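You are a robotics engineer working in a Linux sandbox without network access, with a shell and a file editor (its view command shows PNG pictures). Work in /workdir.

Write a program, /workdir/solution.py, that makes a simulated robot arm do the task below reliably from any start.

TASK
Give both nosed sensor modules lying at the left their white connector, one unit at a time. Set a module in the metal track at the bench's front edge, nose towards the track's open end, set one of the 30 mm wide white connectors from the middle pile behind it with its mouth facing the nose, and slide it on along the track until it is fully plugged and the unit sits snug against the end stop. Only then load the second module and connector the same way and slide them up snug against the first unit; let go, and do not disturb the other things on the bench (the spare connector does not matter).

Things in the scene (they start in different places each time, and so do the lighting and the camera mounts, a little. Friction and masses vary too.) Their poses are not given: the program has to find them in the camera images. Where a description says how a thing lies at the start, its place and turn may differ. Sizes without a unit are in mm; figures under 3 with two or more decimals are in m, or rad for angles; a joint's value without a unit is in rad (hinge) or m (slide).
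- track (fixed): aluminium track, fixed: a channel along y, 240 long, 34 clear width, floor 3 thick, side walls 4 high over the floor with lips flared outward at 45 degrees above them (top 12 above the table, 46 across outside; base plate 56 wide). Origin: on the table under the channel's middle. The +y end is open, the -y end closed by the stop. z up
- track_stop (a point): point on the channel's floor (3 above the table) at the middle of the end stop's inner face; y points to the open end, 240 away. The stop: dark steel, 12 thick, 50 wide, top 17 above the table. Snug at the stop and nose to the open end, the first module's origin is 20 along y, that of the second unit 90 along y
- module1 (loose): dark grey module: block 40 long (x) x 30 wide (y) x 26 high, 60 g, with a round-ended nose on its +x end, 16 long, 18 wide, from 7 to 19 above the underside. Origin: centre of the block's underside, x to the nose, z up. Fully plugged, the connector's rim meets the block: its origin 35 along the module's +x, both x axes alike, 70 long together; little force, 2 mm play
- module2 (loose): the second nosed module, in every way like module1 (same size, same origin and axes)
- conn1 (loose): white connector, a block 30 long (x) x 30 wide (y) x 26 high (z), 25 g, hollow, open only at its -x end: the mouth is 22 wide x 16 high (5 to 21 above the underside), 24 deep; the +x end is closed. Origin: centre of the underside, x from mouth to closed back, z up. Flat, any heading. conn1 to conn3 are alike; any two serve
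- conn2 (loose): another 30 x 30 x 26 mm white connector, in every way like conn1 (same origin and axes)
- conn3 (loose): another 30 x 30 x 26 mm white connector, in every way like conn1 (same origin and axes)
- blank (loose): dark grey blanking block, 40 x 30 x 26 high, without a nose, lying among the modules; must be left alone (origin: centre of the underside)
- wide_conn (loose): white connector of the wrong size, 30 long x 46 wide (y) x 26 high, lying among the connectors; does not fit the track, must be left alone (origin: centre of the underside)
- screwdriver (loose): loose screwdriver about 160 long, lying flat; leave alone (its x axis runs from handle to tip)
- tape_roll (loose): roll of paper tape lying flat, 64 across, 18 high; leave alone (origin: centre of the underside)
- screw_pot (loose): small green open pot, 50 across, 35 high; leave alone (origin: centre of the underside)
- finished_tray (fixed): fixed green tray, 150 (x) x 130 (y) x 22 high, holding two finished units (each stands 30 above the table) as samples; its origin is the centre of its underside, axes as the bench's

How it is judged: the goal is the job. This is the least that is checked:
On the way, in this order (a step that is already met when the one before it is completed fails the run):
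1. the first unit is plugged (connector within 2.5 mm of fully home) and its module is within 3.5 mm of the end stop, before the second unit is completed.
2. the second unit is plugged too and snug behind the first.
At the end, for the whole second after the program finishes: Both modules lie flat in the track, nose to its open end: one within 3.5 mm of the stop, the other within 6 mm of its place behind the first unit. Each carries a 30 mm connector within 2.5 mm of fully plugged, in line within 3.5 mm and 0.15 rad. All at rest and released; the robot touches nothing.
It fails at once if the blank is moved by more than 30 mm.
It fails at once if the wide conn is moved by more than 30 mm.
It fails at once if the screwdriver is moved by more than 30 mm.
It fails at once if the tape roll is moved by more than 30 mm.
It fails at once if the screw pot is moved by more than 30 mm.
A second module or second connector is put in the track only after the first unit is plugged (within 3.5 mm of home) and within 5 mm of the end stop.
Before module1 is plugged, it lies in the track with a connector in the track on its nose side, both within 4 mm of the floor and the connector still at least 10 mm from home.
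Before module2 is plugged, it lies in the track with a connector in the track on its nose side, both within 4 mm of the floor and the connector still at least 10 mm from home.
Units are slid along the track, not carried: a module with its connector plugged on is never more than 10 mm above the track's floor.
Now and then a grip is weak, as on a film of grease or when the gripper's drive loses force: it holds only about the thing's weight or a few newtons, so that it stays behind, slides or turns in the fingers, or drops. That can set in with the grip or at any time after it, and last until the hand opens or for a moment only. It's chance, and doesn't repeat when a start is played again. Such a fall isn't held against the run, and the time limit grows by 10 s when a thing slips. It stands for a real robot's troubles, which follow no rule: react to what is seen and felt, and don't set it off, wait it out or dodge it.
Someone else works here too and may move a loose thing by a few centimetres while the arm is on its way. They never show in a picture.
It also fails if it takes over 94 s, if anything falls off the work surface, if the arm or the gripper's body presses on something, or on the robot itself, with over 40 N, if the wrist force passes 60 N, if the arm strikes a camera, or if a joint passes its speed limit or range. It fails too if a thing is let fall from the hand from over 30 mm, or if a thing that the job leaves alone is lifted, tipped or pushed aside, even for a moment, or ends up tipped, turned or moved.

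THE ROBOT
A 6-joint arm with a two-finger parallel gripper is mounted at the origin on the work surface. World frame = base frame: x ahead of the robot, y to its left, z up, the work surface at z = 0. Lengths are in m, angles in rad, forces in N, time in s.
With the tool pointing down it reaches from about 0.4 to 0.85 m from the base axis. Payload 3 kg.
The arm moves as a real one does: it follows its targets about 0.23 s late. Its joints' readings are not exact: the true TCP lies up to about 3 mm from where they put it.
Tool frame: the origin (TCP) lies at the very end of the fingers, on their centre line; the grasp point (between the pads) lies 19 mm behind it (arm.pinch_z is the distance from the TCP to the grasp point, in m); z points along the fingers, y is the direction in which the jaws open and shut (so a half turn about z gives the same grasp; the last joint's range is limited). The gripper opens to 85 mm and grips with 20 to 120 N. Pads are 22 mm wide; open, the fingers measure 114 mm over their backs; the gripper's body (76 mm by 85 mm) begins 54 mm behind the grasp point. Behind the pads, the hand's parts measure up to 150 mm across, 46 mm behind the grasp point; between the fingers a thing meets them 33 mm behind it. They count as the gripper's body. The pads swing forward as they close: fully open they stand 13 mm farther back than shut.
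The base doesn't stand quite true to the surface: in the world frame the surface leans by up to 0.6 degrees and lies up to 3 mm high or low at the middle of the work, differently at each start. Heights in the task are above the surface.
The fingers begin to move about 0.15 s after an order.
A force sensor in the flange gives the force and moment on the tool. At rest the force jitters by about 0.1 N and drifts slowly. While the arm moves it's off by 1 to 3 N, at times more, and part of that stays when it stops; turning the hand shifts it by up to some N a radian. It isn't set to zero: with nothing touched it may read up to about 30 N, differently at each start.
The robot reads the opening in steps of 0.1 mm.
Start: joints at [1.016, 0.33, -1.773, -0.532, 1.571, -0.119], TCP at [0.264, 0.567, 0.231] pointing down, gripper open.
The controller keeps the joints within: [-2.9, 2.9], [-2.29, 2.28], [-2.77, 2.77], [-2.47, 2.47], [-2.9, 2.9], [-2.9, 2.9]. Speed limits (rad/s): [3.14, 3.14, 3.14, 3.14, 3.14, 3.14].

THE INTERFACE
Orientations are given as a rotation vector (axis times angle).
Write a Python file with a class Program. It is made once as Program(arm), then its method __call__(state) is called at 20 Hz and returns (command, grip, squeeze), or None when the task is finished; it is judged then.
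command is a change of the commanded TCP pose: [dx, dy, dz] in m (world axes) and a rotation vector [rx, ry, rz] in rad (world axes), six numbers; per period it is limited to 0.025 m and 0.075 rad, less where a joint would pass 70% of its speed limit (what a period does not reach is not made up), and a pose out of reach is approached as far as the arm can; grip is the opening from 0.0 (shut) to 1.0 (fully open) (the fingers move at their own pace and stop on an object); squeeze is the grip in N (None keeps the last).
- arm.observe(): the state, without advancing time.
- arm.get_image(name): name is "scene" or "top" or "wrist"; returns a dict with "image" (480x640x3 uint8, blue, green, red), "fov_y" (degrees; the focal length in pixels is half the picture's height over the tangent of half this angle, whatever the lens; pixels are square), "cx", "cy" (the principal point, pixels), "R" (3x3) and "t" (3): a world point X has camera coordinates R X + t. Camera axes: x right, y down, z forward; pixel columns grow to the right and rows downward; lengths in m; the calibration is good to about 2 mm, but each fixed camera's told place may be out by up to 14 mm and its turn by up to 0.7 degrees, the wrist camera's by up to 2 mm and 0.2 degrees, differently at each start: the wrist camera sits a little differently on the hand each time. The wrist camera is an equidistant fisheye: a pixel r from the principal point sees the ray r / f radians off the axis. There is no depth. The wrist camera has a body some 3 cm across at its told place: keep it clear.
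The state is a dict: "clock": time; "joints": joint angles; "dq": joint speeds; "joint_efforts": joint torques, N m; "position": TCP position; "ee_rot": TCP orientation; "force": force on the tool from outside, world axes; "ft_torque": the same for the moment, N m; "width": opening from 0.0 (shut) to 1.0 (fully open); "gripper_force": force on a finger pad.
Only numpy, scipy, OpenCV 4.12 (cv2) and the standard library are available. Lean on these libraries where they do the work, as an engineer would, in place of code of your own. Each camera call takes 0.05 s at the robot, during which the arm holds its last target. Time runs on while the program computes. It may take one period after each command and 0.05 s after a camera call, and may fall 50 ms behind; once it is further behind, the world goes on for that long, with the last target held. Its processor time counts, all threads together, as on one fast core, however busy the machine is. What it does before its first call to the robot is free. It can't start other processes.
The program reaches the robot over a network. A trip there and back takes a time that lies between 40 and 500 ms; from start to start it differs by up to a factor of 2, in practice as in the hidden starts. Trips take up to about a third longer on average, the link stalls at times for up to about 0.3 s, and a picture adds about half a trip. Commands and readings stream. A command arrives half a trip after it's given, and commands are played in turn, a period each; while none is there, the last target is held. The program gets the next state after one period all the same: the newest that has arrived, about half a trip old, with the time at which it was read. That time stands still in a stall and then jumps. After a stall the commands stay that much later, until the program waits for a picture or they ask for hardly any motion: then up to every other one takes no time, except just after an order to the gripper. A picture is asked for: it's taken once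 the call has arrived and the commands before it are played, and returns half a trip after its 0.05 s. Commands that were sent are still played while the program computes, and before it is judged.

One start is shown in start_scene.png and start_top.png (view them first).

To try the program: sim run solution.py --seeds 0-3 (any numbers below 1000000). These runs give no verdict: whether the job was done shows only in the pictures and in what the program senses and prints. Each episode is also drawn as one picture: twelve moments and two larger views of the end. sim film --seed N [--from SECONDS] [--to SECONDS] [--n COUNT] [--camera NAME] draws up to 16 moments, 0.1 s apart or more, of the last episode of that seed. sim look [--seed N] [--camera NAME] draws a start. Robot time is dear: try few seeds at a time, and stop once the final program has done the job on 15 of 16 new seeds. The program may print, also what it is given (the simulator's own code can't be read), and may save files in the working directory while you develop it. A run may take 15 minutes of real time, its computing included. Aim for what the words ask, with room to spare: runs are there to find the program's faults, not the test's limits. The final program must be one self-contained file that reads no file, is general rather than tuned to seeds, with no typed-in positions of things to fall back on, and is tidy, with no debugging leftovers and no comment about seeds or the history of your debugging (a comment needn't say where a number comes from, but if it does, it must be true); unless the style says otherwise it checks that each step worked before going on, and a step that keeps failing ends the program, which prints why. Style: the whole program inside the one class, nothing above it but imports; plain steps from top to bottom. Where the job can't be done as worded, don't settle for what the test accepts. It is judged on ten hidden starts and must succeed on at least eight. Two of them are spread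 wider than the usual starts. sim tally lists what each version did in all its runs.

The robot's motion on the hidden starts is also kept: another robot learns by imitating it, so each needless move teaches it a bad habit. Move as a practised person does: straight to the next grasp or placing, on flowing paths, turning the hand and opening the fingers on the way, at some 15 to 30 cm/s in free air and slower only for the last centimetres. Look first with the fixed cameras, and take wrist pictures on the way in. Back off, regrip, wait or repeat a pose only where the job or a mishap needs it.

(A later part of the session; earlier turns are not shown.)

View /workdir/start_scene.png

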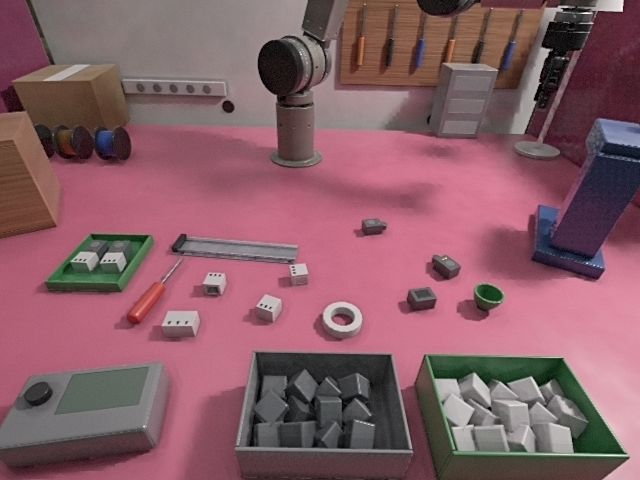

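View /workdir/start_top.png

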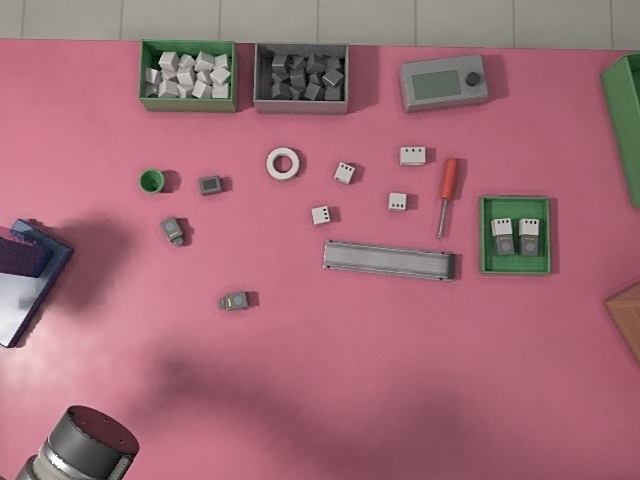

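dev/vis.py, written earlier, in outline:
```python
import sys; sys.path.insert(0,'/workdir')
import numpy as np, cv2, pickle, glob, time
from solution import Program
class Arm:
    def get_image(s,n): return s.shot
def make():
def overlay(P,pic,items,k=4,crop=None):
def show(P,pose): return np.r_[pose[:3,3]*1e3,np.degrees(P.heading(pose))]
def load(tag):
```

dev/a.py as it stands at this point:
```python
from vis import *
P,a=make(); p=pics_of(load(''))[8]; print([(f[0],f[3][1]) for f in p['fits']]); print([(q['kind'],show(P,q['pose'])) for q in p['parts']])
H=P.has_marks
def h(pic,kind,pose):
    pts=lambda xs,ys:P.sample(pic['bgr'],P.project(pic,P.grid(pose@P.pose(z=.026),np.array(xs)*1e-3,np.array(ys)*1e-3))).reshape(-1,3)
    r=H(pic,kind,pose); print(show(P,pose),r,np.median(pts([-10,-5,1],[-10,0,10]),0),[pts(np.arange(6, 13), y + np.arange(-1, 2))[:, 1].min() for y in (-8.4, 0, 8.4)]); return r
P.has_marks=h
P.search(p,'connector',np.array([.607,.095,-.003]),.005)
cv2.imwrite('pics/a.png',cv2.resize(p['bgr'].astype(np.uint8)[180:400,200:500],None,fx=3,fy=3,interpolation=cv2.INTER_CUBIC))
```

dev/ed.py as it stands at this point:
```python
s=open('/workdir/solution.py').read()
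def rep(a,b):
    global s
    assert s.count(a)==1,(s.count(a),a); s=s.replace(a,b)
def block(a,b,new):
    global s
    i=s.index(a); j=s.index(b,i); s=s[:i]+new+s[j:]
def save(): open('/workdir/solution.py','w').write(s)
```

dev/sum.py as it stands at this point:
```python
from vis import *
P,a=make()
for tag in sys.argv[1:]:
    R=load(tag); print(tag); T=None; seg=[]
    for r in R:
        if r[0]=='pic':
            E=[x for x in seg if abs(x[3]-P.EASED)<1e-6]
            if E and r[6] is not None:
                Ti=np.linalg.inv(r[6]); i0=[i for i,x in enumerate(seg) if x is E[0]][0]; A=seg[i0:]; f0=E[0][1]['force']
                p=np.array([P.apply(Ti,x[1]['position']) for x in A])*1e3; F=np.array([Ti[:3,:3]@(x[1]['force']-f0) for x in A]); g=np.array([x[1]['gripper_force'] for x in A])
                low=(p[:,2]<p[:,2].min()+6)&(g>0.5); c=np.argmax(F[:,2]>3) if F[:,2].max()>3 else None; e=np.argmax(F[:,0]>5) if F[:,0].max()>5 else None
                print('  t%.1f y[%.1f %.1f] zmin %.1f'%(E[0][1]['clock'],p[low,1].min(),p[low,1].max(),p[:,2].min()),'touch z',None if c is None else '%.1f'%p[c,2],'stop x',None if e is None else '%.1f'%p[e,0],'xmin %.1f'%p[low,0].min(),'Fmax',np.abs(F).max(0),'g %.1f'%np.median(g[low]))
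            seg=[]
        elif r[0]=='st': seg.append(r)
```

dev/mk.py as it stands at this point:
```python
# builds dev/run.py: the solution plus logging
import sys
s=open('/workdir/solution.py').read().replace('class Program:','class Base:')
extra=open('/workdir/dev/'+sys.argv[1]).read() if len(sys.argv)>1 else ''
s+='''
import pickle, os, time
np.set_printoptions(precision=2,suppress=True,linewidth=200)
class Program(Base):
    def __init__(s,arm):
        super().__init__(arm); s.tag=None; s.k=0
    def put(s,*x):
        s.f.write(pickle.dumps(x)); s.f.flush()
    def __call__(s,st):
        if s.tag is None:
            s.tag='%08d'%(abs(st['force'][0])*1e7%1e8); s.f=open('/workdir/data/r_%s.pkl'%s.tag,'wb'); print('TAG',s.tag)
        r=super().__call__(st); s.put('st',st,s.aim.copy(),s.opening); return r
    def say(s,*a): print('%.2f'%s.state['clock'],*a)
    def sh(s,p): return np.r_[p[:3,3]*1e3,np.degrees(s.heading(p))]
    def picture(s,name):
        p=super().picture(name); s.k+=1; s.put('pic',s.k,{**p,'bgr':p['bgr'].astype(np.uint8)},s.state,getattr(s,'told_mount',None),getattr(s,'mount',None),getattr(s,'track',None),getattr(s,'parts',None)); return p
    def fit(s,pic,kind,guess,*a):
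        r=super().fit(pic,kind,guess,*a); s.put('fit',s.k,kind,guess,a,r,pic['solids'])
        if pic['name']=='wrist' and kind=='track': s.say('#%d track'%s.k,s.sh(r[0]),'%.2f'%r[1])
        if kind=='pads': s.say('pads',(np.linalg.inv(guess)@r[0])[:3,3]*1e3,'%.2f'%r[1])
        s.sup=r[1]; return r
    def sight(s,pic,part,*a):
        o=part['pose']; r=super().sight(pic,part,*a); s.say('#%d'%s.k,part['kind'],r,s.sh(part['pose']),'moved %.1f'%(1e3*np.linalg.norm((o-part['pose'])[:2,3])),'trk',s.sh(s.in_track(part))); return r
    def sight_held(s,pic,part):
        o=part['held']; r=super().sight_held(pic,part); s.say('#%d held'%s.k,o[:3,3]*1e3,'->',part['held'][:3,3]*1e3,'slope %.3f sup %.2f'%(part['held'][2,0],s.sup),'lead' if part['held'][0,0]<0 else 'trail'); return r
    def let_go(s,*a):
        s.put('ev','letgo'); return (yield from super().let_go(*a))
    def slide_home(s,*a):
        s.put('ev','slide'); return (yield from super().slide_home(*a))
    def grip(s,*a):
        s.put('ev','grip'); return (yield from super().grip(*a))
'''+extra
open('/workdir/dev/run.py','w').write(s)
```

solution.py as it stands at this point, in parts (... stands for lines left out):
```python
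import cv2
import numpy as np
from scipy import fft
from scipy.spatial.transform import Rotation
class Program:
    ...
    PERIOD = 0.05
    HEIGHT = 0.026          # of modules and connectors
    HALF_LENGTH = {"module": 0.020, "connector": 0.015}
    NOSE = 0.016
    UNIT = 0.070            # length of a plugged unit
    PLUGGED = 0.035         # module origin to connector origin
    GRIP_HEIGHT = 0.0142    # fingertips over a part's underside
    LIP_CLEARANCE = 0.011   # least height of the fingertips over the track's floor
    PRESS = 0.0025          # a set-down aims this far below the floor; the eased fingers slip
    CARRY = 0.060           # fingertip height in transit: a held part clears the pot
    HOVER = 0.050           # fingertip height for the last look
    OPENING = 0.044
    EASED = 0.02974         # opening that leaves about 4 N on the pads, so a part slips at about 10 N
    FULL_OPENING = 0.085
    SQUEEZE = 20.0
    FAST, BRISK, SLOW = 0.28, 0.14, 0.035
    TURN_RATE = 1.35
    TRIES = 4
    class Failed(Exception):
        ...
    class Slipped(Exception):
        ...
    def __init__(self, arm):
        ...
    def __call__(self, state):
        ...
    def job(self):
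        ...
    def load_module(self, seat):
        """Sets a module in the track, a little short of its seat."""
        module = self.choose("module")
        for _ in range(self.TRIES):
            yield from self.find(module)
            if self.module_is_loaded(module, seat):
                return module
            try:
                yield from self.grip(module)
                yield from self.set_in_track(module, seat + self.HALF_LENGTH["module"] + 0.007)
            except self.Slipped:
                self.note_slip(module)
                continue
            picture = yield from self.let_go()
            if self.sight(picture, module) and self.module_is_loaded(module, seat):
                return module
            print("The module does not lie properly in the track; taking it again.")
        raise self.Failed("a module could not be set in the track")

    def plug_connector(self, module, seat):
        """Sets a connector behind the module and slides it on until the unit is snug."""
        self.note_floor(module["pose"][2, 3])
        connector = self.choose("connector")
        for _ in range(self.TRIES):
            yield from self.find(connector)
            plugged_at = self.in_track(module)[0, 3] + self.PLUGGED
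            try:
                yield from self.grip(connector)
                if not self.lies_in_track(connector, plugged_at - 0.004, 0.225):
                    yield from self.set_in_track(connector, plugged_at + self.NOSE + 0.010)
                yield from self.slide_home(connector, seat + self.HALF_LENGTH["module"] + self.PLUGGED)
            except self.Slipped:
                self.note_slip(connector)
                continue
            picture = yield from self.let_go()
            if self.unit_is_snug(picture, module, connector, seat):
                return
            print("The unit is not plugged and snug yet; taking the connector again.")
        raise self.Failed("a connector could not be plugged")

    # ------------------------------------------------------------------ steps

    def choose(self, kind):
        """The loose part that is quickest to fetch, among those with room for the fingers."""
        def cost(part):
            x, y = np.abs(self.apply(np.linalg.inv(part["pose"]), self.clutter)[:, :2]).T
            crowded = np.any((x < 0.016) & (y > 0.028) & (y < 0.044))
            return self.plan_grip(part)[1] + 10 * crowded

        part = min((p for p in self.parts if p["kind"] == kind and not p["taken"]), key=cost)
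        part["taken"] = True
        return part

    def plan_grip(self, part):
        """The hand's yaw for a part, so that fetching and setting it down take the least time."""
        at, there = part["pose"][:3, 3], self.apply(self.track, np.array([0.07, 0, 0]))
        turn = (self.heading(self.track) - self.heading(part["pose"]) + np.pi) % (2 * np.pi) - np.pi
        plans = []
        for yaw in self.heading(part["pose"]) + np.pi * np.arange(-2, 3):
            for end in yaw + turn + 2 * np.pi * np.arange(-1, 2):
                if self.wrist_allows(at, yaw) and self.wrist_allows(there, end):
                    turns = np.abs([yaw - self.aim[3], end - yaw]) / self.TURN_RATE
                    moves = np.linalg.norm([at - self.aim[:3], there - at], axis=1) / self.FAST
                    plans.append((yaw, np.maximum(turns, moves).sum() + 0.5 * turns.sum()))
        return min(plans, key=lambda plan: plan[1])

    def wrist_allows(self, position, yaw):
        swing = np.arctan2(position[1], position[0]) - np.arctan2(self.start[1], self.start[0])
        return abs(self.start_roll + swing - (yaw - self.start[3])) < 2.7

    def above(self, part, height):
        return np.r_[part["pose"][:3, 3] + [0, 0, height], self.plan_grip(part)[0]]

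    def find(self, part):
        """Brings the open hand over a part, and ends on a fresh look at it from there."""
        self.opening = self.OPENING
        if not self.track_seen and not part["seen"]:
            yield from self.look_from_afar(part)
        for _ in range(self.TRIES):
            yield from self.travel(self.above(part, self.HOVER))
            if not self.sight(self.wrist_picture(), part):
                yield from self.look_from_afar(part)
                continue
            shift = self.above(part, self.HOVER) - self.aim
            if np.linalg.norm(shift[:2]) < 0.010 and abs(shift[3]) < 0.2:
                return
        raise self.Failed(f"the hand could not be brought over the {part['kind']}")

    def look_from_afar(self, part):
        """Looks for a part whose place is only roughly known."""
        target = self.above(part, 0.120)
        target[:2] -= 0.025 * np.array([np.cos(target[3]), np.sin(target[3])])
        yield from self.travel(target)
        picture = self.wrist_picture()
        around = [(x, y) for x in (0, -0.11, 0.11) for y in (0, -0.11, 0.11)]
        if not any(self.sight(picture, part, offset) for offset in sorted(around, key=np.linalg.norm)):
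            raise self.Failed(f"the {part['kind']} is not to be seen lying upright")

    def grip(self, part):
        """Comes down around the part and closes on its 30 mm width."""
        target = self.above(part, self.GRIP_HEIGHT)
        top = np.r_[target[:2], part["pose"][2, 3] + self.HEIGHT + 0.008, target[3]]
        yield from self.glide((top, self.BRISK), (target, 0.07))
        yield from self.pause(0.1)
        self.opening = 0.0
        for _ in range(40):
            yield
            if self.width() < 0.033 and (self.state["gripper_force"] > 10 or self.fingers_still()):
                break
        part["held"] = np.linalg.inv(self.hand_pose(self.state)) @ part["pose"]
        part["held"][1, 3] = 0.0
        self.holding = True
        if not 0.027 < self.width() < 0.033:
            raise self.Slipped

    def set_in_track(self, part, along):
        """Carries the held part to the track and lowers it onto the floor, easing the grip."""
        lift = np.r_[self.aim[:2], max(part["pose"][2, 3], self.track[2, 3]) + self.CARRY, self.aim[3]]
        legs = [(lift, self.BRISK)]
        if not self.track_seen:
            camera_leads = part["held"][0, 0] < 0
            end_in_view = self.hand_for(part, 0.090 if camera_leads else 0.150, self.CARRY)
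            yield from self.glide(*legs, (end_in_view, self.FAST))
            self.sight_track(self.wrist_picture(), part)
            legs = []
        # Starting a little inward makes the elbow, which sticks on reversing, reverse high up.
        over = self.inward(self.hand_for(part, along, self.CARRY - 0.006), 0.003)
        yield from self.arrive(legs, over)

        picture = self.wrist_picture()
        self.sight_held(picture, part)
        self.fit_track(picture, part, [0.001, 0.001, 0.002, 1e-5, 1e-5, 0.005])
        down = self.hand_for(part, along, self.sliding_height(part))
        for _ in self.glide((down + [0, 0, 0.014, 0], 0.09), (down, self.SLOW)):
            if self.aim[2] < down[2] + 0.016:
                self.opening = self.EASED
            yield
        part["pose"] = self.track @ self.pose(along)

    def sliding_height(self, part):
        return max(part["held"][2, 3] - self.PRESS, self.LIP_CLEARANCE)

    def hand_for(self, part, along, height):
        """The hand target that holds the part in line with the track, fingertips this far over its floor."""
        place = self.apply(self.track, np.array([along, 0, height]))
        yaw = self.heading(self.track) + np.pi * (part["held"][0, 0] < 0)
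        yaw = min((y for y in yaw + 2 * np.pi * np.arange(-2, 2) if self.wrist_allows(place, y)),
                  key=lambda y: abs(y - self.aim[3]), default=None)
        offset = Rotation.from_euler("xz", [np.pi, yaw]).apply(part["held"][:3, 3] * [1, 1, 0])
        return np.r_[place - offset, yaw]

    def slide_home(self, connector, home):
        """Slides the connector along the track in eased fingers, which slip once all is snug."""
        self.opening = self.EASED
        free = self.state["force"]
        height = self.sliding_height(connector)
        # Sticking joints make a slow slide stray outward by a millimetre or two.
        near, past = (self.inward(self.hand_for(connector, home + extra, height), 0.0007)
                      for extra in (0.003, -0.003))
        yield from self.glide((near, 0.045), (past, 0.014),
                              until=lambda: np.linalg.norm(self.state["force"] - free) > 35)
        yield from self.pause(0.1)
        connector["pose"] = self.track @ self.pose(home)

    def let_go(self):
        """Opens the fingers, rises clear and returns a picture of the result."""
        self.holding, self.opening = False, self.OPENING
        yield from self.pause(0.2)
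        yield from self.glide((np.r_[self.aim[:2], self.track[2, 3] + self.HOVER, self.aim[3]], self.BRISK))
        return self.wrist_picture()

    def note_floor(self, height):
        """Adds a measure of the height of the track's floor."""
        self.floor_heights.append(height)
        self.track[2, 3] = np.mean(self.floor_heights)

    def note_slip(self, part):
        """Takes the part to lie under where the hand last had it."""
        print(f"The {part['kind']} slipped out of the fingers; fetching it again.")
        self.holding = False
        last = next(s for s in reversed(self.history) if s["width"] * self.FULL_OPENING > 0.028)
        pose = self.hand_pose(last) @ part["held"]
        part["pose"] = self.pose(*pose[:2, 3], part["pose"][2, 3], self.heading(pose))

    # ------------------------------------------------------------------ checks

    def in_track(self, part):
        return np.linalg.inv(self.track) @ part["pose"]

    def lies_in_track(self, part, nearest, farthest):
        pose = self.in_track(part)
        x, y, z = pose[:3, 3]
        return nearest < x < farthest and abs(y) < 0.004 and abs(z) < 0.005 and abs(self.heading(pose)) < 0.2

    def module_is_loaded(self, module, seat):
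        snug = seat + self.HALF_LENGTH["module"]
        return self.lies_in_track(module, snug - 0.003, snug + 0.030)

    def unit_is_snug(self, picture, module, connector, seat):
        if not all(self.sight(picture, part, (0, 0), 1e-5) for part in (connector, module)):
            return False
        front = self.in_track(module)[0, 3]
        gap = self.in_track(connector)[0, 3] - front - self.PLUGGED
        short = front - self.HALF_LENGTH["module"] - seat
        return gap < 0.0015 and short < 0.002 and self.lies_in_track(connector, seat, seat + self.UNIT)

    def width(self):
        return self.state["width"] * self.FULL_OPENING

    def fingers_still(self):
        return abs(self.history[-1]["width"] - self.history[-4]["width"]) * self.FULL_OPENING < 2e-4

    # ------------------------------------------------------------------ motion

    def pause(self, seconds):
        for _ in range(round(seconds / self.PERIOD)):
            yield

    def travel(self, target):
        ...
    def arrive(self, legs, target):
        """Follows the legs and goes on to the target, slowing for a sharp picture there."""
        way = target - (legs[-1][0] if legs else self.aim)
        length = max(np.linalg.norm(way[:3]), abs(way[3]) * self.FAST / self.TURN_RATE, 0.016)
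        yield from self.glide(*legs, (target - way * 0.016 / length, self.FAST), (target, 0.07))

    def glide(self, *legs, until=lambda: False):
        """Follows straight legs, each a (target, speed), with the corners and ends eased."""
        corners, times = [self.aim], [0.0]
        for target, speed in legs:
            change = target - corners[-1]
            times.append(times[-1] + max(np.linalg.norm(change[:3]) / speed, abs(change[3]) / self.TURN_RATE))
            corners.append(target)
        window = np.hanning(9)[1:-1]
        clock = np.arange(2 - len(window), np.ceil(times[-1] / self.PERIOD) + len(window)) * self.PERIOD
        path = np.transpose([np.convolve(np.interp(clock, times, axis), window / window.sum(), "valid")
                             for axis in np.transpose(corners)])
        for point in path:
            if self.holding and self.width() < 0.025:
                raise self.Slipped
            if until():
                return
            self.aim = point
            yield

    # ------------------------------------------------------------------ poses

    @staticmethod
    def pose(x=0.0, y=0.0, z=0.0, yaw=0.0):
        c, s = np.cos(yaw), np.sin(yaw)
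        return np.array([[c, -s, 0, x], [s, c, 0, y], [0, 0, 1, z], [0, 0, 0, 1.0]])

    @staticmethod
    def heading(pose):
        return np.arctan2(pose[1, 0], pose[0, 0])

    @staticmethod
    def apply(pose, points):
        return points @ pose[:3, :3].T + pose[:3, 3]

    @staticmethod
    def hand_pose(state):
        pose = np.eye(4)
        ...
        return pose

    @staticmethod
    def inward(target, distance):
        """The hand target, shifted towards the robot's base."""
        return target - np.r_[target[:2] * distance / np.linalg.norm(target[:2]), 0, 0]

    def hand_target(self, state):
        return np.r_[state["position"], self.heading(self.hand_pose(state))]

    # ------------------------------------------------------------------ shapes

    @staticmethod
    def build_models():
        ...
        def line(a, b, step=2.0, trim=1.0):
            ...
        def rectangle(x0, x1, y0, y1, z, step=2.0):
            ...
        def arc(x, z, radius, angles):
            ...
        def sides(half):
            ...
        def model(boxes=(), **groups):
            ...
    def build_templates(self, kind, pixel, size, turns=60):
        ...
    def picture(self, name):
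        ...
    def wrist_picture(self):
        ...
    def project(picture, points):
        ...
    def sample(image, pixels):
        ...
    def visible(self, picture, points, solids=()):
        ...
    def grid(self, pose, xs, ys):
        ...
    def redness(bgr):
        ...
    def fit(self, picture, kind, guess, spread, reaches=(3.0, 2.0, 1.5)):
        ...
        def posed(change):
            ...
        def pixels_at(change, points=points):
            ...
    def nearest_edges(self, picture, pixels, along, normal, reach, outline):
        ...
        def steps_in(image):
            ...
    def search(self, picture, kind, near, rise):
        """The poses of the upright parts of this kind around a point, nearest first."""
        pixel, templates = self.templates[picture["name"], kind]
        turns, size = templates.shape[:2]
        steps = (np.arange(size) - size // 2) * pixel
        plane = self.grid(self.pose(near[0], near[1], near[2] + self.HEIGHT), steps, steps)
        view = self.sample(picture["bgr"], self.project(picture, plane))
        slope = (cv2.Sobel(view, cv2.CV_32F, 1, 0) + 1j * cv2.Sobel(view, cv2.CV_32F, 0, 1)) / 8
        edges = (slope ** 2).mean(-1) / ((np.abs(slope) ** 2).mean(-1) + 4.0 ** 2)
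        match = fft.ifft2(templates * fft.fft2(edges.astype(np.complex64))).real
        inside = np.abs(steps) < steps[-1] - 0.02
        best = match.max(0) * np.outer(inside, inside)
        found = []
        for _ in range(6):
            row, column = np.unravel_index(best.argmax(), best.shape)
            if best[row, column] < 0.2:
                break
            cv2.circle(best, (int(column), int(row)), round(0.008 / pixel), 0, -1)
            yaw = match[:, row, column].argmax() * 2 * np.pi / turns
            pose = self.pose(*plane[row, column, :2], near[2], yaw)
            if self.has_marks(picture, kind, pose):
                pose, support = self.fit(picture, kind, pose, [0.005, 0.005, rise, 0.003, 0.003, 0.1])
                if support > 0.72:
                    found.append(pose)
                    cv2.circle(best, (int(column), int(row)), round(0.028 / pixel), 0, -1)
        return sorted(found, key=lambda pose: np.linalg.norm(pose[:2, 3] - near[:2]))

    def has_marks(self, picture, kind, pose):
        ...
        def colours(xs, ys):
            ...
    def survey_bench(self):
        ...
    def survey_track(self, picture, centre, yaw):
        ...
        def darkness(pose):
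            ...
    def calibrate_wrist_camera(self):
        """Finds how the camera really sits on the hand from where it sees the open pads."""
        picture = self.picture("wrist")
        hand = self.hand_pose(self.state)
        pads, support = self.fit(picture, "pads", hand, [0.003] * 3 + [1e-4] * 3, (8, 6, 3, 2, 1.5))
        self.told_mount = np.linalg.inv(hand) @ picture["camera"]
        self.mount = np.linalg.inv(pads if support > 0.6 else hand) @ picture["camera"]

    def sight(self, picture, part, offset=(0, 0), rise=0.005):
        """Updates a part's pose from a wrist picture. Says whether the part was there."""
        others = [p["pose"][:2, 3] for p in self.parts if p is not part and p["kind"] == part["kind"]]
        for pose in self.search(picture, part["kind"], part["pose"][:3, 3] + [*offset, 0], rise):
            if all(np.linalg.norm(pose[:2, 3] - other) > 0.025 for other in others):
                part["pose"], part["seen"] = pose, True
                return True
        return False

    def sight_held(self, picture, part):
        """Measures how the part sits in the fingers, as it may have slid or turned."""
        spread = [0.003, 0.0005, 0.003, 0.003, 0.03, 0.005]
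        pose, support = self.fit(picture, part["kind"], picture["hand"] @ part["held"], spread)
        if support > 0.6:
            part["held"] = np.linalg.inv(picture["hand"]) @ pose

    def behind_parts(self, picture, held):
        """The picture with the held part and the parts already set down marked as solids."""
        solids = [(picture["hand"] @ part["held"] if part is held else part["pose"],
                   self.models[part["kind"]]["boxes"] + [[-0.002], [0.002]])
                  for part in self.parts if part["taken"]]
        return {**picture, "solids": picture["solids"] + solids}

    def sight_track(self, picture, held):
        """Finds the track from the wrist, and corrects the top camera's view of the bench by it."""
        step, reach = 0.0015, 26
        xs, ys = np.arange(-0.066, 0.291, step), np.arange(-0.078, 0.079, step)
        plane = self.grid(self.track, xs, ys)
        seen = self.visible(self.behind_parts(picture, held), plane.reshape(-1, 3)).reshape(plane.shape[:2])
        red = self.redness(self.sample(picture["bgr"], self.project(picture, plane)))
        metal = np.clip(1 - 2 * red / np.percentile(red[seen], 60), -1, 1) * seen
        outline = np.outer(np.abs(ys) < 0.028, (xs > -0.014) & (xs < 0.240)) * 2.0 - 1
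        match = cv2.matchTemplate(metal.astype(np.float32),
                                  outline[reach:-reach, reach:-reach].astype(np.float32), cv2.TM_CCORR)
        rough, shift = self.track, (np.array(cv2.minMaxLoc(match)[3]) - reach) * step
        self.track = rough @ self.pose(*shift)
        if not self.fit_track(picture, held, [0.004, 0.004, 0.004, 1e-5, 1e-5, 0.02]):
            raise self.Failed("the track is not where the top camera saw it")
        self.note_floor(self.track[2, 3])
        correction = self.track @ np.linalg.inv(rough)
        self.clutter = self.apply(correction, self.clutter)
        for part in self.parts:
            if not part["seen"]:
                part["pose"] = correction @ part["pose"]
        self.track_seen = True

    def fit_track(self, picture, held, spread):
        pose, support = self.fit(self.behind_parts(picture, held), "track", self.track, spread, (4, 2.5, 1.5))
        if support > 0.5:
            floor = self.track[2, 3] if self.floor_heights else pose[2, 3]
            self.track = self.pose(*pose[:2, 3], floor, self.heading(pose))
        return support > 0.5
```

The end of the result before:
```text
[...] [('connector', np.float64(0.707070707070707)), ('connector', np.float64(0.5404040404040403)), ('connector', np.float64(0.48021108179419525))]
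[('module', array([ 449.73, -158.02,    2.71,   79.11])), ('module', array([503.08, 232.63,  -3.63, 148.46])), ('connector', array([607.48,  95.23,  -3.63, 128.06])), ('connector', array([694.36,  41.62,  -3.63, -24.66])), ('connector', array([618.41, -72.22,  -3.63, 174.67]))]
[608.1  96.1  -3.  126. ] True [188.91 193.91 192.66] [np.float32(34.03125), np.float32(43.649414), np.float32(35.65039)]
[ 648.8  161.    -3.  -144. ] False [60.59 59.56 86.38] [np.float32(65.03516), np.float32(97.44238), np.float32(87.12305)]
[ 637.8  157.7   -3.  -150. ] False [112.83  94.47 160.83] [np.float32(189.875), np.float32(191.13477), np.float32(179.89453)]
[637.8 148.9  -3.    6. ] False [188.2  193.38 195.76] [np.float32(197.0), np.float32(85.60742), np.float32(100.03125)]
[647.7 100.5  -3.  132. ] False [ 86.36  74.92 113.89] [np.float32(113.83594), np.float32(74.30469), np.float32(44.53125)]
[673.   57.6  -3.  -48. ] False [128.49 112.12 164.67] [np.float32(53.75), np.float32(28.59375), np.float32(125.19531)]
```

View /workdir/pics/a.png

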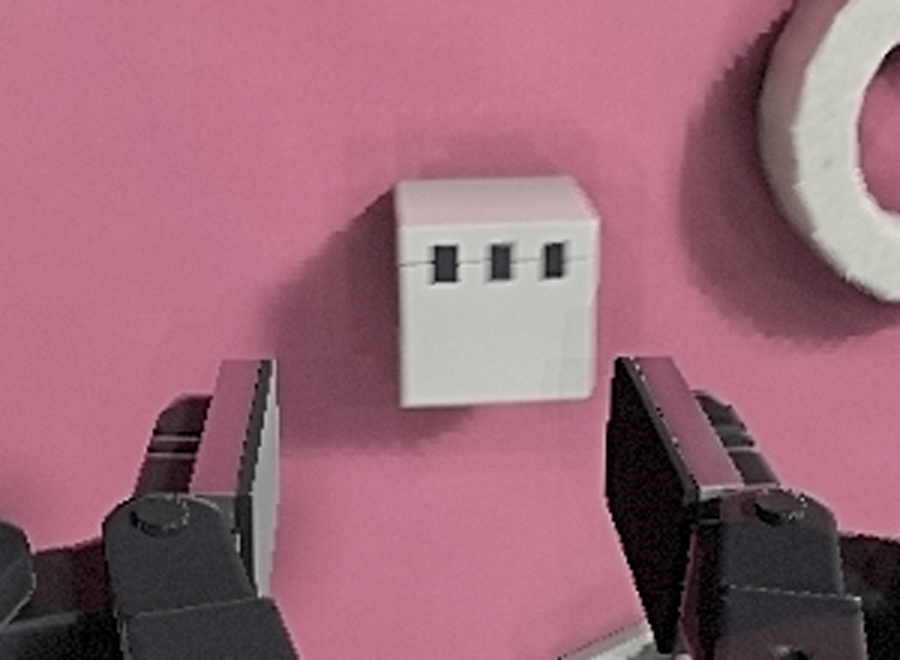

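```bash
cd /workdir; cat > dev/a.py <<'E'
from vis import *
P,a=make(); rows=[]
for f in sorted(glob.glob('data/r_*.pkl')):
    R=load(f); D=pics_of(R); seg=[]; ev=[]; last=None
    for r in R:
        if r[0]=='pic':
            E=[i for i,x in enumerate(seg) if abs(x[3]-P.EASED)<1e-6]
            if E and last and any(ft[2][0][1]==0.0005 for ft in D[last]['fits']):
                A=seg[E[0]:]; fz=np.array([x[1]['force'][2] for x in A]); z=np.array([x[1]['position'][2] for x in A])*1e3; fz-=fz[:3].mean()
                h=[ft for ft in D[last]['fits'] if ft[0]!='track'][-1]; hz=(np.linalg.inv(D[last]['hand'])@h[3][0])[2,3]*1e3; kz=(np.linalg.inv(D[last]['hand'])@h[1])[2,3]*1e3
                tz=[ft for ft in D[last]['fits'] if ft[0]=='track'][-1][3][0][2,3]*1e3
                touch=z[np.argmax(fz>3)] if fz.max()>3 else z.min()-.5
                m=[ft[3][0][2,3]*1e3 for ft in D[r[1]]['fits'] if ft[0]==h[0] and ft[3][1]>.7]
                ev.append((touch-hz,touch-kz,tz,m[0] if m else np.nan))
            seg=[]; last=r[1]
        elif r[0]=='st': seg.append(r)
    if len(ev)==4:
        t0=[ft for ft in D[5]['fits'] if ft[0]=='track'][-1][3][0][2,3]*1e3
        print(f[7:15],'%.1f'%t0,np.array(ev)[:,0],np.array(ev)[:,1],np.array(ev)[:,2],np.array(ev)[::2,3])
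        for i in(0,2): rows.append(np.array([t0,ev[i][0],ev[i][2],ev[i+1][2],ev[i][3],np.mean([e[0] for e in ev[:i+1]])])-ev[i+1][0])
rows=np.array(rows); print('t0 mtouch trk trk2 mz alltouch',rows.mean(0),rows.std(0),rows.min(0),rows.max(0))
E
python3 dev/a.py
```

```text
03084516 2.4 [2.62 1.8  2.73 1.78] [2.3  1.43 3.87 2.73] [2.1  2.5  2.36 2.46] [3.83 3.97]
03279211 0.7 [0.24 1.3  0.91 0.63] [-0.38  1.28  0.27  1.37] [0.74 1.02 1.02 1.61] [1.02 1.61]
14889237 1.6 [-0.21  0.25  0.63  0.98] [-0.87  0.37  0.75  0.2 ] [1.56 0.9  0.9  1.44] [0.9  1.44]
22221274 2.7 [2.04 2.46 2.46 2.58] [1.94 2.19 2.21 3.13] [1.93 2.27 2.38 2.42] [3.06 3.39]
24696868 1.9 [2.5  2.5  1.85 2.25] [3.53 2.36 0.91 2.46] [2.05 2.13 2.68 1.93] [3.11 1.19]
28790055 3.2 [3.6  3.69 4.24 3.81] [3.52 4.69 4.36 4.16] [3.06 3.34 3.44 3.43] [4.28 4.52]
37346652 4.8 [5.24 4.76 3.07 5.79] [5.01 5.65 2.51 6.08] [4.96 5.07 5.44 5.54] [5.98 4.18]
37493507 -2.6 [-1.75 -2.29 -1.65 -1.56] [-2.26 -1.72 -3.23 -1.57] [-2.57  0.03  0.03 -1.23] [ 0.03 -1.23]
38241161 3.9 [4.16 3.13 3.79 3.5 ] [4.63 3.   2.63 4.39] [4.6  4.8  4.43 4.41] [5.51 4.32]
39404824 3.3 [2.42 2.2  2.02 3.83] [1.66 2.57 1.91 6.22] [2.95 3.09 3.41 3.16] [2.94 2.1 ]
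61176969 -0.6 [-0.43 -0.33 -1.17 -1.25] [-0.4  -0.44 -1.52  0.03] [-1.37 -0.91 -1.11 -0.2 ] [2.71 1.44]
96769547 4.6 [6.8  6.46 5.66 5.54] [6.77 7.12 6.18 6.48] [4.6  7.41 7.41 4.58] [7.41 4.58]
t0 mtouch trk trk2 mz alltouch [-0.08 -0.09  0.13  0.31  0.77 -0.03] [0.75 0.82 0.87 0.78 1.25 0.67] [-1.85 -2.72 -1.85 -0.95 -1.73 -1.62] [1.31 1.03 1.87 2.32 3.04 1.03]
```

```bash
cd /workdir/dev; python3 - <<'E'
from ed import *
rep('''        self.note_floor(module["pose"][2, 3])\n''','')
block("    def note_floor","    def note_slip","")
rep("        self.note_floor(self.track[2, 3])\n","")
rep('''            floor = self.track[2, 3] if self.floor_heights else pose[2, 3]
            self.track = self.pose(*pose[:2, 3], floor, self.heading(pose))''','''            self.floor_heights.append(pose[2, 3])
            self.track = self.pose(*pose[:2, 3], np.mean(self.floor_heights[-3:]), self.heading(pose))''')
rep("if support > 0.72:\n                    found","if support > (0.62 if picture[\"name\"] == \"wrist\" else 0.76):\n                    found")
rep("0.016)\n        yield from self.glide(*legs, (target - way * 0.016 / length","0.020)\n        yield from self.glide(*legs, (target - way * 0.020 / length")

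block("    def plug_connector","    # ------------------------------------------------------------------ steps",'''    def plug_connector(self, module, seat):
        """Sets a connector behind the module and slides it on until the unit is snug."""
        connector = self.choose("connector")
        home = seat + self.HALF_LENGTH["module"] + self.PLUGGED
        for attempt in range(self.TRIES):
            if not (yield from self.find(connector)):
                connector = self.choose_spare(connector)
                continue
            plugged_at = self.in_track(module)[0, 3] + self.PLUGGED
            try:
                if self.lies_in_track(connector, plugged_at - 0.004, 0.225):
                    yield from self.grip_in_track(connector)
                else:
                    yield from self.grip(connector)
                    yield from self.set_in_track(connector, plugged_at + self.NOSE + 0.010)
                yield from self.slide_home(connector, home)
            except self.Slipped:
                self.note_slip(connector)
                continue
            picture = yield from self.let_go()
            if self.unit_is_snug(picture, module, connector, seat, pushed_again=attempt > 0):
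                return
            print("The unit is not plugged and snug yet; taking the connector again.")
        raise self.Failed("a connector could not be plugged")

''')
rep('''            yield from self.find(module)
''','''            if not (yield from self.find(module)):
                raise self.Failed("the module is not to be seen lying upright")
''')
rep('''    def plan_grip(''','''    def choose_spare(self, lost):
        """Another connector in place of one that is not to be seen upright, unless that may block the track."""
        x, y = self.in_track(lost)[:2, 3]
        if (-0.03 < x < 0.27 and abs(y) < 0.04) or all(p["taken"] for p in self.parts if p["kind"] == "connector"):
            raise self.Failed("the connector is not to be seen lying upright")
        print("The connector is not to be seen lying upright; taking another.")
        return self.choose("connector")

    def plan_grip(''')
block("    def above","    def sliding_height",'''    def above(self, part, height):
        """The hand target over a part's centre of mass."""
        return np.r_[self.apply(part["pose"], np.array([0.002, 0, height])), self.plan_grip(part)[0]]

    def find(self, part):
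        """Brings the open hand over a part, ending on a fresh look at it. Says whether it was found."""
        self.opening = self.OPENING
        in_doubt = not self.track_seen and not part["seen"]
        for _ in range(self.TRIES):
            if in_doubt and not (yield from self.look_from_afar(part)):
                return False
            yield from self.travel(self.above(part, self.HOVER))
            in_doubt = not self.sight(self.wrist_picture(), part)
            shift = self.above(part, self.HOVER) - self.aim
            if not in_doubt and np.linalg.norm(shift[:2]) < 0.010 and abs(shift[3]) < 0.2:
                return True
        return False

    def look_from_afar(self, part):
        """Looks for a part whose place is only roughly known; it may also lie on top of something."""
        target = self.above(part, 0.120)
        target[:2] -= 0.025 * np.array([np.cos(target[3]), np.sin(target[3])])
        yield from self.travel(target)
        picture = self.wrist_picture()
        around = [(x, y, 0) for x in (0, -0.11, 0.11) for y in (0, -0.11, 0.11)] + [(0, 0, 0.012), (0, 0, 0.024)]
        return any(self.sight(picture, part, offset) for offset in sorted(around, key=np.linalg.norm))

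    def grip(self, part):
        """Comes down around the part and closes firmly on its 30 mm width."""
        target = self.above(part, self.GRIP_HEIGHT)
        x, y = self.in_track(part)[:2, 3]
        if -0.04 < x < 0.27 and abs(y) < 0.05:
            target[2] = max(target[2], self.track[2, 3] + (self.GRIP_HEIGHT if x < 0.02 else self.LIP_CLEARANCE))
        top = np.r_[target[:2], part["pose"][2, 3] + self.HEIGHT + 0.008, target[3]]
        yield from self.glide((top, self.BRISK), (target, 0.07))
        yield from self.close_on(part, 0.0, 10.0)

    def grip_in_track(self, connector):
        """Takes a connector that already lies in the track, lightly and on the centre line."""
        along = self.in_track(connector)[0, 3]
        connector["pose"] = self.track @ self.pose(along)
        target = self.above(connector, self.GRIP_HEIGHT)
        top = self.outward(target + [0, 0, 0.020, 0], self.slant(connector, along) * 0.7)
        yield from self.glide((top, self.BRISK), (target, 0.05))
        yield from self.close_on(connector, self.EASED, 1.0)

    def close_on(self, part, opening, force):
        """Closes the fingers and waits until they press on something of the right width."""
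        yield from self.pause(0.1)
        self.opening, deadline = opening, self.state["clock"] + 1.4
        while self.state["gripper_force"] < force or self.width() > 0.031:
            if self.state["clock"] > deadline:
                break
            yield
        part["held"] = np.linalg.inv(self.hand_pose(self.state)) @ part["pose"]
        part["held"][1, 3] = 0.0
        self.holding = True
        if self.state["gripper_force"] < force or not 0.027 < self.width() < 0.031:
            raise self.Slipped

    def set_in_track(self, part, along):
        """Carries the held part to the track and lowers it onto the floor, easing the grip."""
        lift = np.r_[self.aim[:2], max(part["pose"][2, 3], self.track[2, 3]) + self.CARRY, self.aim[3]]
        legs = [(lift, self.BRISK)]
        if not self.track_seen:
            camera_leads = part["held"][0, 0] < 0
            end_in_view = self.hand_for(part, 0.090 if camera_leads else 0.150, self.CARRY)
            yield from self.glide(*legs, (end_in_view, self.FAST))
            self.sight_track(self.wrist_picture(), part)
            legs = []
        slant = self.slant(part, along)
        yield from self.arrive(legs, self.outward(self.hand_for(part, along, self.CARRY - 0.006), slant))

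        picture = self.wrist_picture()
        self.fit_track(picture, part, [0.001, 0.001, 0.002, 1e-5, 1e-5, 0.005])
        overhang = self.sight_held(picture, part)
        down = self.hand_for(part, along, self.sliding_height(part))
        low = self.outward(down + [0, 0, 0.014 + min(overhang, 0.010), 0], max(0.4 * slant, 0))
        for _ in self.glide((low, 0.09), (down, self.SLOW)):
            if self.aim[2] < down[2] + 0.014 + overhang:
                self.opening = self.EASED
            yield
        part["pose"] = self.track @ self.pose(along)

    def slant(self, part, along):
        """How far outward of its place a part starts its descent.

        The elbow sticks when it reverses, which throws the hand sideways by 2 mm. Starting outward keeps
        it from reversing; before a slide that leads outward, starting inward makes it reverse high up.
        """
        place = self.apply(self.track, np.array([along, 0, 0]))
        slides_outward = part["kind"] == "connector" and place[:2] @ self.track[:2, 0] < -0.04
        return -0.003 if slides_outward else 0.003

''')
rep('''(y for y in yaw + 2 * np.pi * np.arange(-2, 2) if self.wrist_allows(place, y)),
                  key=lambda y: abs(y - self.aim[3]), default=None)''','''yaw + 2 * np.pi * np.arange(-2, 2), key=lambda y: abs(self.wrist_angle(place, y)))''')
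rep("self.wrist_allows(at, yaw) and self.wrist_allows(there, end)","max(abs(self.wrist_angle(at, yaw)), abs(self.wrist_angle(there, end))) < 2.7")
rep("    def wrist_allows(self, position, yaw):\n",'    def wrist_angle(self, position, yaw):\n        """Roughly the last joint\'s angle with the hand at this position and yaw."""\n')
rep("return abs(self.start_roll + swing - (yaw - self.start[3])) < 2.7","return self.start_roll + swing - (yaw - self.start[3])")
block("    def slide_home","        yield from self.pause(0.1)\n        connector",'''    def slide_home(self, connector, home):
        """Slides the connector along the track in eased fingers, which slip once all is snug."""
        free = self.state["force"]
        # On an outward slide the wrist reverses and sticks, and the hand strays outward.
        stray = 0.0007 if self.slant(connector, self.in_track(connector)[0, 3]) < 0 else 0.0
        near, past = (self.outward(self.hand_for(connector, home + extra, self.sliding_height(connector)), -stray)
                      for extra in (0.003, -0.003))
        yield from self.glide((near, 0.045), (past, 0.014),
                              until=lambda: np.linalg.norm(self.state["force"] - free) > 30)
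''')
block("    def note_slip","    # ------------------------------------------------------------------ checks",'''    def note_slip(self, part):
        """Halts any descent, and takes the part to lie under where the hand last had it."""
        print(f"The grip on the {part['kind']} failed; fetching it again.")
        self.holding = False
        self.aim[2] += np.clip(self.state["position"][2] + 0.005 - self.aim[2], 0, 0.024)
        last = next(s for s in reversed(self.history) if s["width"] * self.FULL_OPENING > 0.028)
        pose = self.hand_pose(last) @ part["held"]
        part["pose"] = self.pose(*pose[:2, 3], part["pose"][2, 3], self.heading(pose))

''')
block("    def unit_is_snug","    def width",'''    def unit_is_snug(self, picture, module, connector, seat, pushed_again):
        """A unit that has been pushed again is allowed more of the error in the stop's measured place."""
        module["pose"][2, 3] = self.track[2, 3]
        if not all(self.sight(picture, part, rise=1e-5) for part in (connector, module)):
            return False
        front = self.in_track(module)[0, 3]
        gap = self.in_track(connector)[0, 3] - front - self.PLUGGED
        short = front - self.HALF_LENGTH["module"] - seat
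        return (gap < 0.0013 and short < (0.0023 if pushed_again else 0.0015)
                and self.lies_in_track(connector, seat, seat + self.UNIT))

''')
block("    def fingers_still","    # ------------------------------------------------------------------ motion","")
block("    @staticmethod\n    def inward","    def hand_target",'''    @staticmethod
    def outward(target, distance):
        """The hand target, shifted away from the robot's base."""
        return target + np.r_[target[:2] * distance / np.linalg.norm(target[:2]), 0, 0]

''')
rep("            self.aim = point\n","            self.aim = self.outward(point, max(0.0, self.MIN_REACH - np.linalg.norm(point[:2])))\n")
rep("    TRIES = 4\n","    MIN_REACH = 0.376       # from the base axis, with the elbow at its limit\n    TRIES = 4\n")
rep("offset=(0, 0), rise","offset=(0, 0, 0), rise"); rep("+ [*offset, 0], rise","+ offset, rise")
block("    def sight_held","    def behind_parts",'''    def sight_held(self, picture, part):
        """Measures how the part sits in the fingers, as it may have slid or turned.

        The floor will turn it level again, so its level pose is kept. Returns how much lower it hangs
        than that, or a safe guess if it cannot be made out.
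        """
        pivot = np.array([0, 0, -0.005])
        spread = [0.003, 0.0005, 0.003, 0.003, 0.05, 0.005]
        best, best_support = None, 0.6
        for pitch, drop in [(p, d) for p in (0, -0.15, 0.15, -0.3, 0.3) for d in (0, 0.003, 0.006)]:
            slip = np.eye(4)
            slip[:3, :3] = Rotation.from_euler("y", pitch).as_matrix()
            slip[:3, 3] = pivot - slip[:3, :3] @ pivot + [0, 0, drop]
            pose, support = self.fit(picture, part["kind"], picture["hand"] @ slip @ part["held"], spread)
            if support > best_support:
                best, best_support = np.linalg.inv(picture["hand"]) @ pose, support
            if support > 0.8:
                break
        if best is None:
            return 0.020
        part["held"][:3, 3] = pivot - part["held"][:3, :3] @ self.apply(np.linalg.inv(best), pivot)
        return abs(best[2, 0]) * self.HALF_LENGTH[part["kind"]]

''')
save()
E
cd ..; sed -i "s/def sight(s,pic,part,\*a):/def sight(s,pic,part,*a,**k):/; s/super().sight(pic,part,\*a)/super().sight(pic,part,*a,**k)/; s/o=part\['held'\]; r=/o=part['held'].copy(); r=/; s/'slope %.3f sup %.2f'%(part\['held'\]\[2,0\],s.sup)/'over %.1f sup %.2f'%(r*1e3,s.sup)/" dev/mk.py
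cat > dev/go.sh <<'E'
cd /workdir; python3 dev/mk.py $2; sim run dev/run.py --seeds $1 > data/out.txt; grep -v '#\|pads\|printed:' data/out.txt; grep False data/out.txt; python3 dev/sum.py $(awk '/TAG/{print $2}' data/out.txt)
E
bash dev/go.sh 10; cat data/out.txt | grep '#'; bash dev/go.sh 4-5
```

```text
seed 10: ran (37.7 s, 0.19 s of it while the program computed)
  peaks (forces smoothed over 0.04 s; joint_speed as a share of its limit): {'wrist_N': 13.53, 'joint_speed': 0.52}
    TAG 28790055
    Both units are plugged and snug.
seed 10 drawn, picture: /workdir/pics/film_23_10.png
1 run
28790055
  t8.3 y[-2.1 -1.2] zmin 13.1 touch z 18.2 stop x None xmin 28.8 Fmax [0.97 5.51 9.02] g 6.1
  t15.9 y[-0.6 0.4] zmin 14.1 touch z 16.9 stop x 56.4 xmin 56.3 Fmax [ 7.51  2.28 13.88] g 5.5
  t24.8 y[-0.4 0.1] zmin 12.3 touch z 14.9 stop x None xmin 99.0 Fmax [ 2.    4.16 13.42] g 4.0
  t32.9 y[-1.6 -0.3] zmin 15.0 touch z 16.8 stop x 125.4 xmin 124.3 Fmax [10.18  2.75 12.63] g 5.4
    2.12 #3 module True [485.28 340.85   1.9  123.62] moved 5.1 trk [485.72   8.87  -1.1   42.02]
    3.16 #4 module True [485.57 341.35   2.63 123.55] moved 0.6 trk [486.26   8.66  -0.37  41.95]
    6.31 #5 track [ 424.07 -146.03    3.13   81.93] 0.91
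    7.66 #6 track [ 423.57 -145.95    3.12   82.  ] 1.00
    7.66 #6 held [-2.12  0.   14.77] -> [-2.18  0.12 14.93] over 0.2 sup 0.97 trail
    9.68 #7 module True [ 428.46 -119.01    4.54   82.19] moved 1.2 trk [27.36 -1.09  1.41  0.19]
    11.60 #8 connector True [564.34  45.59   2.27 -20.27] moved 1.8 trk [ 209.27 -112.75   -0.85 -102.27]
    15.18 #9 track [ 423.85 -145.72    3.54   81.98] 0.91
    15.18 #9 held [-2.34  0.   15.17] -> [-2.67  0.08 16.62] over 0.0 sup 0.88 trail
    18.77 #10 connector True [431.06 -92.56   3.27  82.5 ] moved 1.4 trk [53.65  0.28  0.    0.52]
    18.77 #10 module True [ 427.22 -126.98    3.27   81.62] moved 8.1 trk [19.03 -0.72  0.   -0.36]
    20.83 #11 module True [585.81 241.47   0.74 168.23] moved 1.5 trk [ 406.01 -106.35   -2.53   86.25]
    24.20 #12 track [ 423.98 -145.6     3.45   82.01] 0.96
    24.20 #12 held [-1.65  0.   15.19] -> [-1.76  0.09 14.46] over 0.2 sup 0.95 trail
    26.20 #13 module True [437.65 -48.85   4.54  82.13] moved 0.7 trk [97.71 -0.08  1.17  0.12]
    27.80 #14 connector True [ 622.62   99.41    1.7  -107.86] moved 1.8 trk [ 270.24 -162.65   -1.67  170.13]
    32.21 #15 track [ 424.05 -145.87    3.34   81.96] 0.98
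    32.21 #15 held [ 1.54  0.   15.49] -> [ 1.07  0.2  16.85] over 0.0 sup 0.91 lead
    35.80 #16 connector True [442.31 -22.72   3.45  81.91] moved 1.0 trk [124.5   -0.86   0.    -0.05]
    35.80 #16 module True [435.97 -57.41   3.45  83.02] moved 8.7 trk [89.26  0.57  0.    1.05]
seed 4: ran (37.73 s, 0.21 s of it while the program computed)
  peaks (forces smoothed over 0.04 s; joint_speed as a share of its limit): {'wrist_N': 13.78, 'joint_speed': 0.54}
    TAG 96769547
    Both units are plugged and snug.
seed 5: ran (33.97 s, 0.18 s of it while the program computed)
  peaks (forces smoothed over 0.04 s; joint_speed as a share of its limit): {'wrist_N': 9.36, 'joint_speed': 0.54}
    TAG 14889237
    Both units are plugged and snug.
seed 4 drawn, picture: /workdir/pics/film_25_4.png
seed 5 drawn, picture: /workdir/pics/film_25_5.png
2 run
96769547
  t8.3 y[-1.3 -1.2] zmin 14.3 touch z 17.8 stop x None xmin 29.4 Fmax [ 1.61  2.65 12.73] g 5.2
  t15.4 y[-0.8 1.8] zmin 13.1 touch z 16.4 stop x 56.3 xmin 55.1 Fmax [10.51  4.69 12.19] g 5.8
  t25.6 y[-2.2 -1.8] zmin 13.2 touch z 14.7 stop x None xmin 98.6 Fmax [1.03 1.34 9.47] g 4.2
  t32.9 y[-1.3 -0.4] zmin 14.5 touch z 16.5 stop x 126.9 xmin 126.9 Fmax [ 6.72  2.65 12.37] g 5.6
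14889237
  t7.9 y[-0.1 0.7] zmin 12.1 touch z None stop x None xmin 29.0 Fmax [1.25 1.39 1.43] g 3.7
  t13.9 y[-1.0 0.5] zmin 12.8 touch z 13.3 stop x 56.1 xmin 54.9 Fmax [8.27 2.66 9.07] g 4.5
  t23.2 y[-0.1 0.8] zmin 12.7 touch z 13.6 stop x None xmin 99.1 Fmax [0.76 1.46 8.83] g 3.7
  t29.2 y[-1.0 0.3] zmin 13.0 touch z 14.5 stop x 126.5 xmin 125.1 Fmax [9.72 1.44 9.8 ] g 4.5
```

```bash
cd /workdir/dev; python3 - <<'E'
from ed import *
block("    def slant","    def sliding_height",'''    def slant(self, part, along):
        """How far outward of its place a part starts its descent.

        The elbow sticks when it reverses, which throws the hand sideways by 2 mm. Starting inward makes
        it reverse high up; before a slide that leads inward, starting outward keeps it from reversing.
        """
        place = self.apply(self.track, np.array([along, 0, 0]))
        slides_inward = part["kind"] == "connector" and place[:2] @ self.track[:2, 0] > -0.04
        return 0.003 if slides_inward else -0.003

''')
save()
E
cat > x_f1.py <<'E'
    # grip 1 stays behind; connector 1 left behind in the slide; module 2 slides a little; connector 2 weak drive at the grip
    n=0; t=0; ns=0
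    def close_on(s,*a):
        s.n+=1; s.t=0; return (yield from super().close_on(*a))
    def slide_home(s,*a):
        s.ns+=1; s.sl=True; yield from super().slide_home(*a)
    def let_go(s):
        s.sl=False; s.put('ev','letgo'); return (yield from super().let_go())
    sl=False
    call0=__call__
    def __call__(s,st):
        if s.n==1 and s.opening==0 and st['width']*85<30.3: st=dict(st,gripper_force=21.)
        r=s.call0(st)
        if r is None: return r
        c,g,q=r
        if s.holding: s.t+=1
        if s.n==1 and s.opening==0 and s.t<9: g=29.92/85
        if s.ns==1 and s.sl: g=30.4/85
        if s.n==5 and 14<s.t<19: g=29.88/85
        if s.n==6 and s.opening==0: g=29.8/85
        return c,g,q
E
cat > x_f2.py <<'E'
    # parts slide out in mid carry
    n=0; t=0
    def close_on(s,*a):
        s.n+=1; s.t=0; return (yield from super().close_on(*a))
    call0=__call__
    def __call__(s,st):
        r=s.call0(st)
        if r is None: return r
        c,g,q=r
        if s.holding: s.t+=1
        T={1:14,3:14,5:26,7:22}.get(s.n)
        if T and s.opening==0 and T<s.t<T+9: g=29.95/85
        return c,g,q
E
cd ..; bash dev/go.sh 7 x_f1.py; grep '#\|again' data/out.txt; bash dev/go.sh 12 x_f2.py;  grep '#\|again' data/out.txt
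```

```text
seed 7: ran (33.21 s, 0.34 s of it while the program computed)
  peaks (forces smoothed over 0.04 s; joint_speed as a share of its limit): {'wrist_N': 8.18, 'joint_speed': 0.3}
    TAG 22221274
    The grip on the module failed; fetching it again.
    The unit is not plugged and snug yet; taking the connector again.
    The grip on the module failed; fetching it again.
    Stopped: the module is not to be seen lying upright.
seed 7 drawn, picture: /workdir/pics/film_26_7.png
1 run
    30.66 #15 module False [436.1  239.74   2.09 144.01] moved 0.0 trk [344.84  62.28  -0.21  60.21]
    31.62 #16 module False [436.1  239.74   2.09 144.01] moved 0.0 trk [344.84  62.28  -0.21  60.21]
    31.62 #16 module False [436.1  239.74   2.09 144.01] moved 0.0 trk [344.84  62.28  -0.21  60.21]
    31.62 #16 module False [436.1  239.74   2.09 144.01] moved 0.0 trk [344.84  62.28  -0.21  60.21]
    31.62 #16 module False [436.1  239.74   2.09 144.01] moved 0.0 trk [344.84  62.28  -0.21  60.21]
    31.62 #16 module False [436.1  239.74   2.09 144.01] moved 0.0 trk [344.84  62.28  -0.21  60.21]
    31.62 #16 module False [436.1  239.74   2.09 144.01] moved 0.0 trk [344.84  62.28  -0.21  60.21]
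    31.62 #16 module False [436.1  239.74   2.09 144.01] moved 0.0 trk [344.84  62.28  -0.21  60.21]
    31.62 #16 module False [436.1  239.74   2.09 144.01] moved 0.0 trk [344.84  62.28  -0.21  60.21]
    31.62 #16 module False [436.1  239.74   2.09 144.01] moved 0.0 trk [344.84  62.28  -0.21  60.21]
    31.62 #16 module False [436.1  239.74   2.09 144.01] moved 0.0 trk [344.84  62.28  -0.21  60.21]
    31.62 #16 module False [436.1  239.74   2.09 144.01] moved 0.0 trk [344.84  62.28  -0.21  60.21]
22221274
  t10.9 y[-0.5 0.4] zmin 13.3 touch z 14.7 stop x None xmin 29.2 Fmax [1.06 2.23 9.  ] g 4.1
  t17.5 y[-0.4 0.0] zmin 12.7 touch z 15.7 stop x None xmin 91.1 Fmax [1.69 1.84 9.63] g 4.3
  t22.4 y[-1.5 -0.1] zmin 13.6 touch z 14.9 stop x None xmin 58.5 Fmax [2.39 1.28 5.91] g 3.1
    2.72 #3 module True [593.04 209.04   0.37 114.97] moved 2.8 trk [331.8  -97.16  -2.63  31.05]
    3.78 #4 module True [593.02 209.61   2.25 114.91] moved 0.6 trk [332.36 -97.08  -0.75  30.99]
    The grip on the module failed; fetching it again.
    6.51 #5 module True [593.57 210.14   2.35 114.97] moved 1.8 trk [332.95 -97.58  -0.65  31.04]
    9.21 #6 track [ 461.38 -109.87    2.73   83.84] 0.94
    10.35 #7 track [ 460.46 -109.77    1.9    83.8 ] 1.00
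    10.35 #7 held [-2.17  0.   15.21] -> [-2.23  0.05 15.18] over 0.3 sup 0.93 trail
    12.34 #8 module True [463.81 -82.9    2.34  83.9 ] moved 0.4 trk [27.08 -0.43  0.03  0.1 ]
    13.98 #9 connector True [661.6    3.22   1.61  94.4 ] moved 1.4 trk [ 134.06 -187.76   -0.7    10.6 ]
    16.87 #10 track [ 460.79 -109.81    2.26   83.8 ] 0.94
    16.87 #10 held [-3.07  0.   15.2 ] -> [-2.76  0.01 14.89] over 0.1 sup 0.94 trail
    20.39 #11 connector True [470.3  -23.44   2.3   83.65] moved 31.9 trk [86.89 -0.13  0.   -0.16]
    20.39 #11 module True [463.93 -83.03   2.3   83.8 ] moved 0.2 trk [26.96 -0.23  0.   -0.  ]
    The unit is not plugged and snug yet; taking the connector again.
    21.26 #12 connector True [470.47 -23.13   3.76  83.83] moved 0.4 trk [87.22 -0.27  1.46  0.02]
    25.05 #13 connector True [468.3  -54.13   2.3   84.25] moved 1.9 trk [56.16 -1.46  0.    0.44]
    25.05 #13 module True [463.44 -88.56   2.3   84.34] moved 5.6 trk [21.41 -0.34  0.    0.54]
    27.20 #14 module True [419.58 331.83   2.09 165.77] moved 3.1 trk [434.6   88.64  -0.21  81.97]
    The grip on the module failed; fetching it again.
    30.66 #15 module False [436.1  239.74   2.09 144.01] moved 0.0 trk [344.84  62.28  -0.21  60.21]
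    31.62 #16 module False [436.1  239.74   2.09 144.01] moved 0.0 trk [344.84  62.28  -0.21  60.21]
    31.62 #16 module False [436.1  239.74   2.09 144.01] moved 0.0 trk [344.84  62.28  -0.21  60.21]
    31.62 #16 module False [436.1  239.74   2.09 144.01] moved 0.0 trk [344.84  62.28  -0.21  60.21]
    31.62 #16 module False [436.1  239.74   2.09 144.01] moved 0.0 trk [344.84  62.28  -0.21  60.21]
    31.62 #16 module False [436.1  239.74   2.09 144.01] moved 0.0 trk [344.84  62.28  -0.21  60.21]
    31.62 #16 module False [436.1  239.74   2.09 144.01] moved 0.0 trk [344.84  62.28  -0.21  60.21]
    31.62 #16 module False [436.1  239.74   2.09 144.01] moved 0.0 trk [344.84  62.28  -0.21  60.21]
    31.62 #16 module False [436.1  239.74   2.09 144.01] moved 0.0 trk [344.84  62.28  -0.21  60.21]
    31.62 #16 module False [436.1  239.74   2.09 144.01] moved 0.0 trk [344.84  62.28  -0.21  60.21]
    31.62 #16 module False [436.1  239.74   2.09 144.01] moved 0.0 trk [344.84  62.28  -0.21  60.21]
    31.62 #16 module False [436.1  239.74   2.09 144.01] moved 0.0 trk [344.84  62.28  -0.21  60.21]
seed 12: ran (7.97 s, 0.07 s of it while the program computed)
  peaks (forces smoothed over 0.04 s; joint_speed as a share of its limit): {'wrist_N': 2.68, 'joint_speed': 0.31}
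    TAG 38241161
    Stopped: the track is not where the top camera saw it.
seed 12 drawn, picture: /workdir/pics/film_27_12.png
1 run
38241161
    2.70 #3 module True [551.86 153.59   0.62  62.51] moved 11.0 trk [350.05 -35.66  -2.38 -19.6 ]
    3.79 #4 module True [552.41 154.04   1.32  62.63] moved 0.7 trk [350.58 -36.13  -1.68 -19.48]
    6.49 #5 track [ 475.43 -149.71    3.65   82.3 ] 0.46
```

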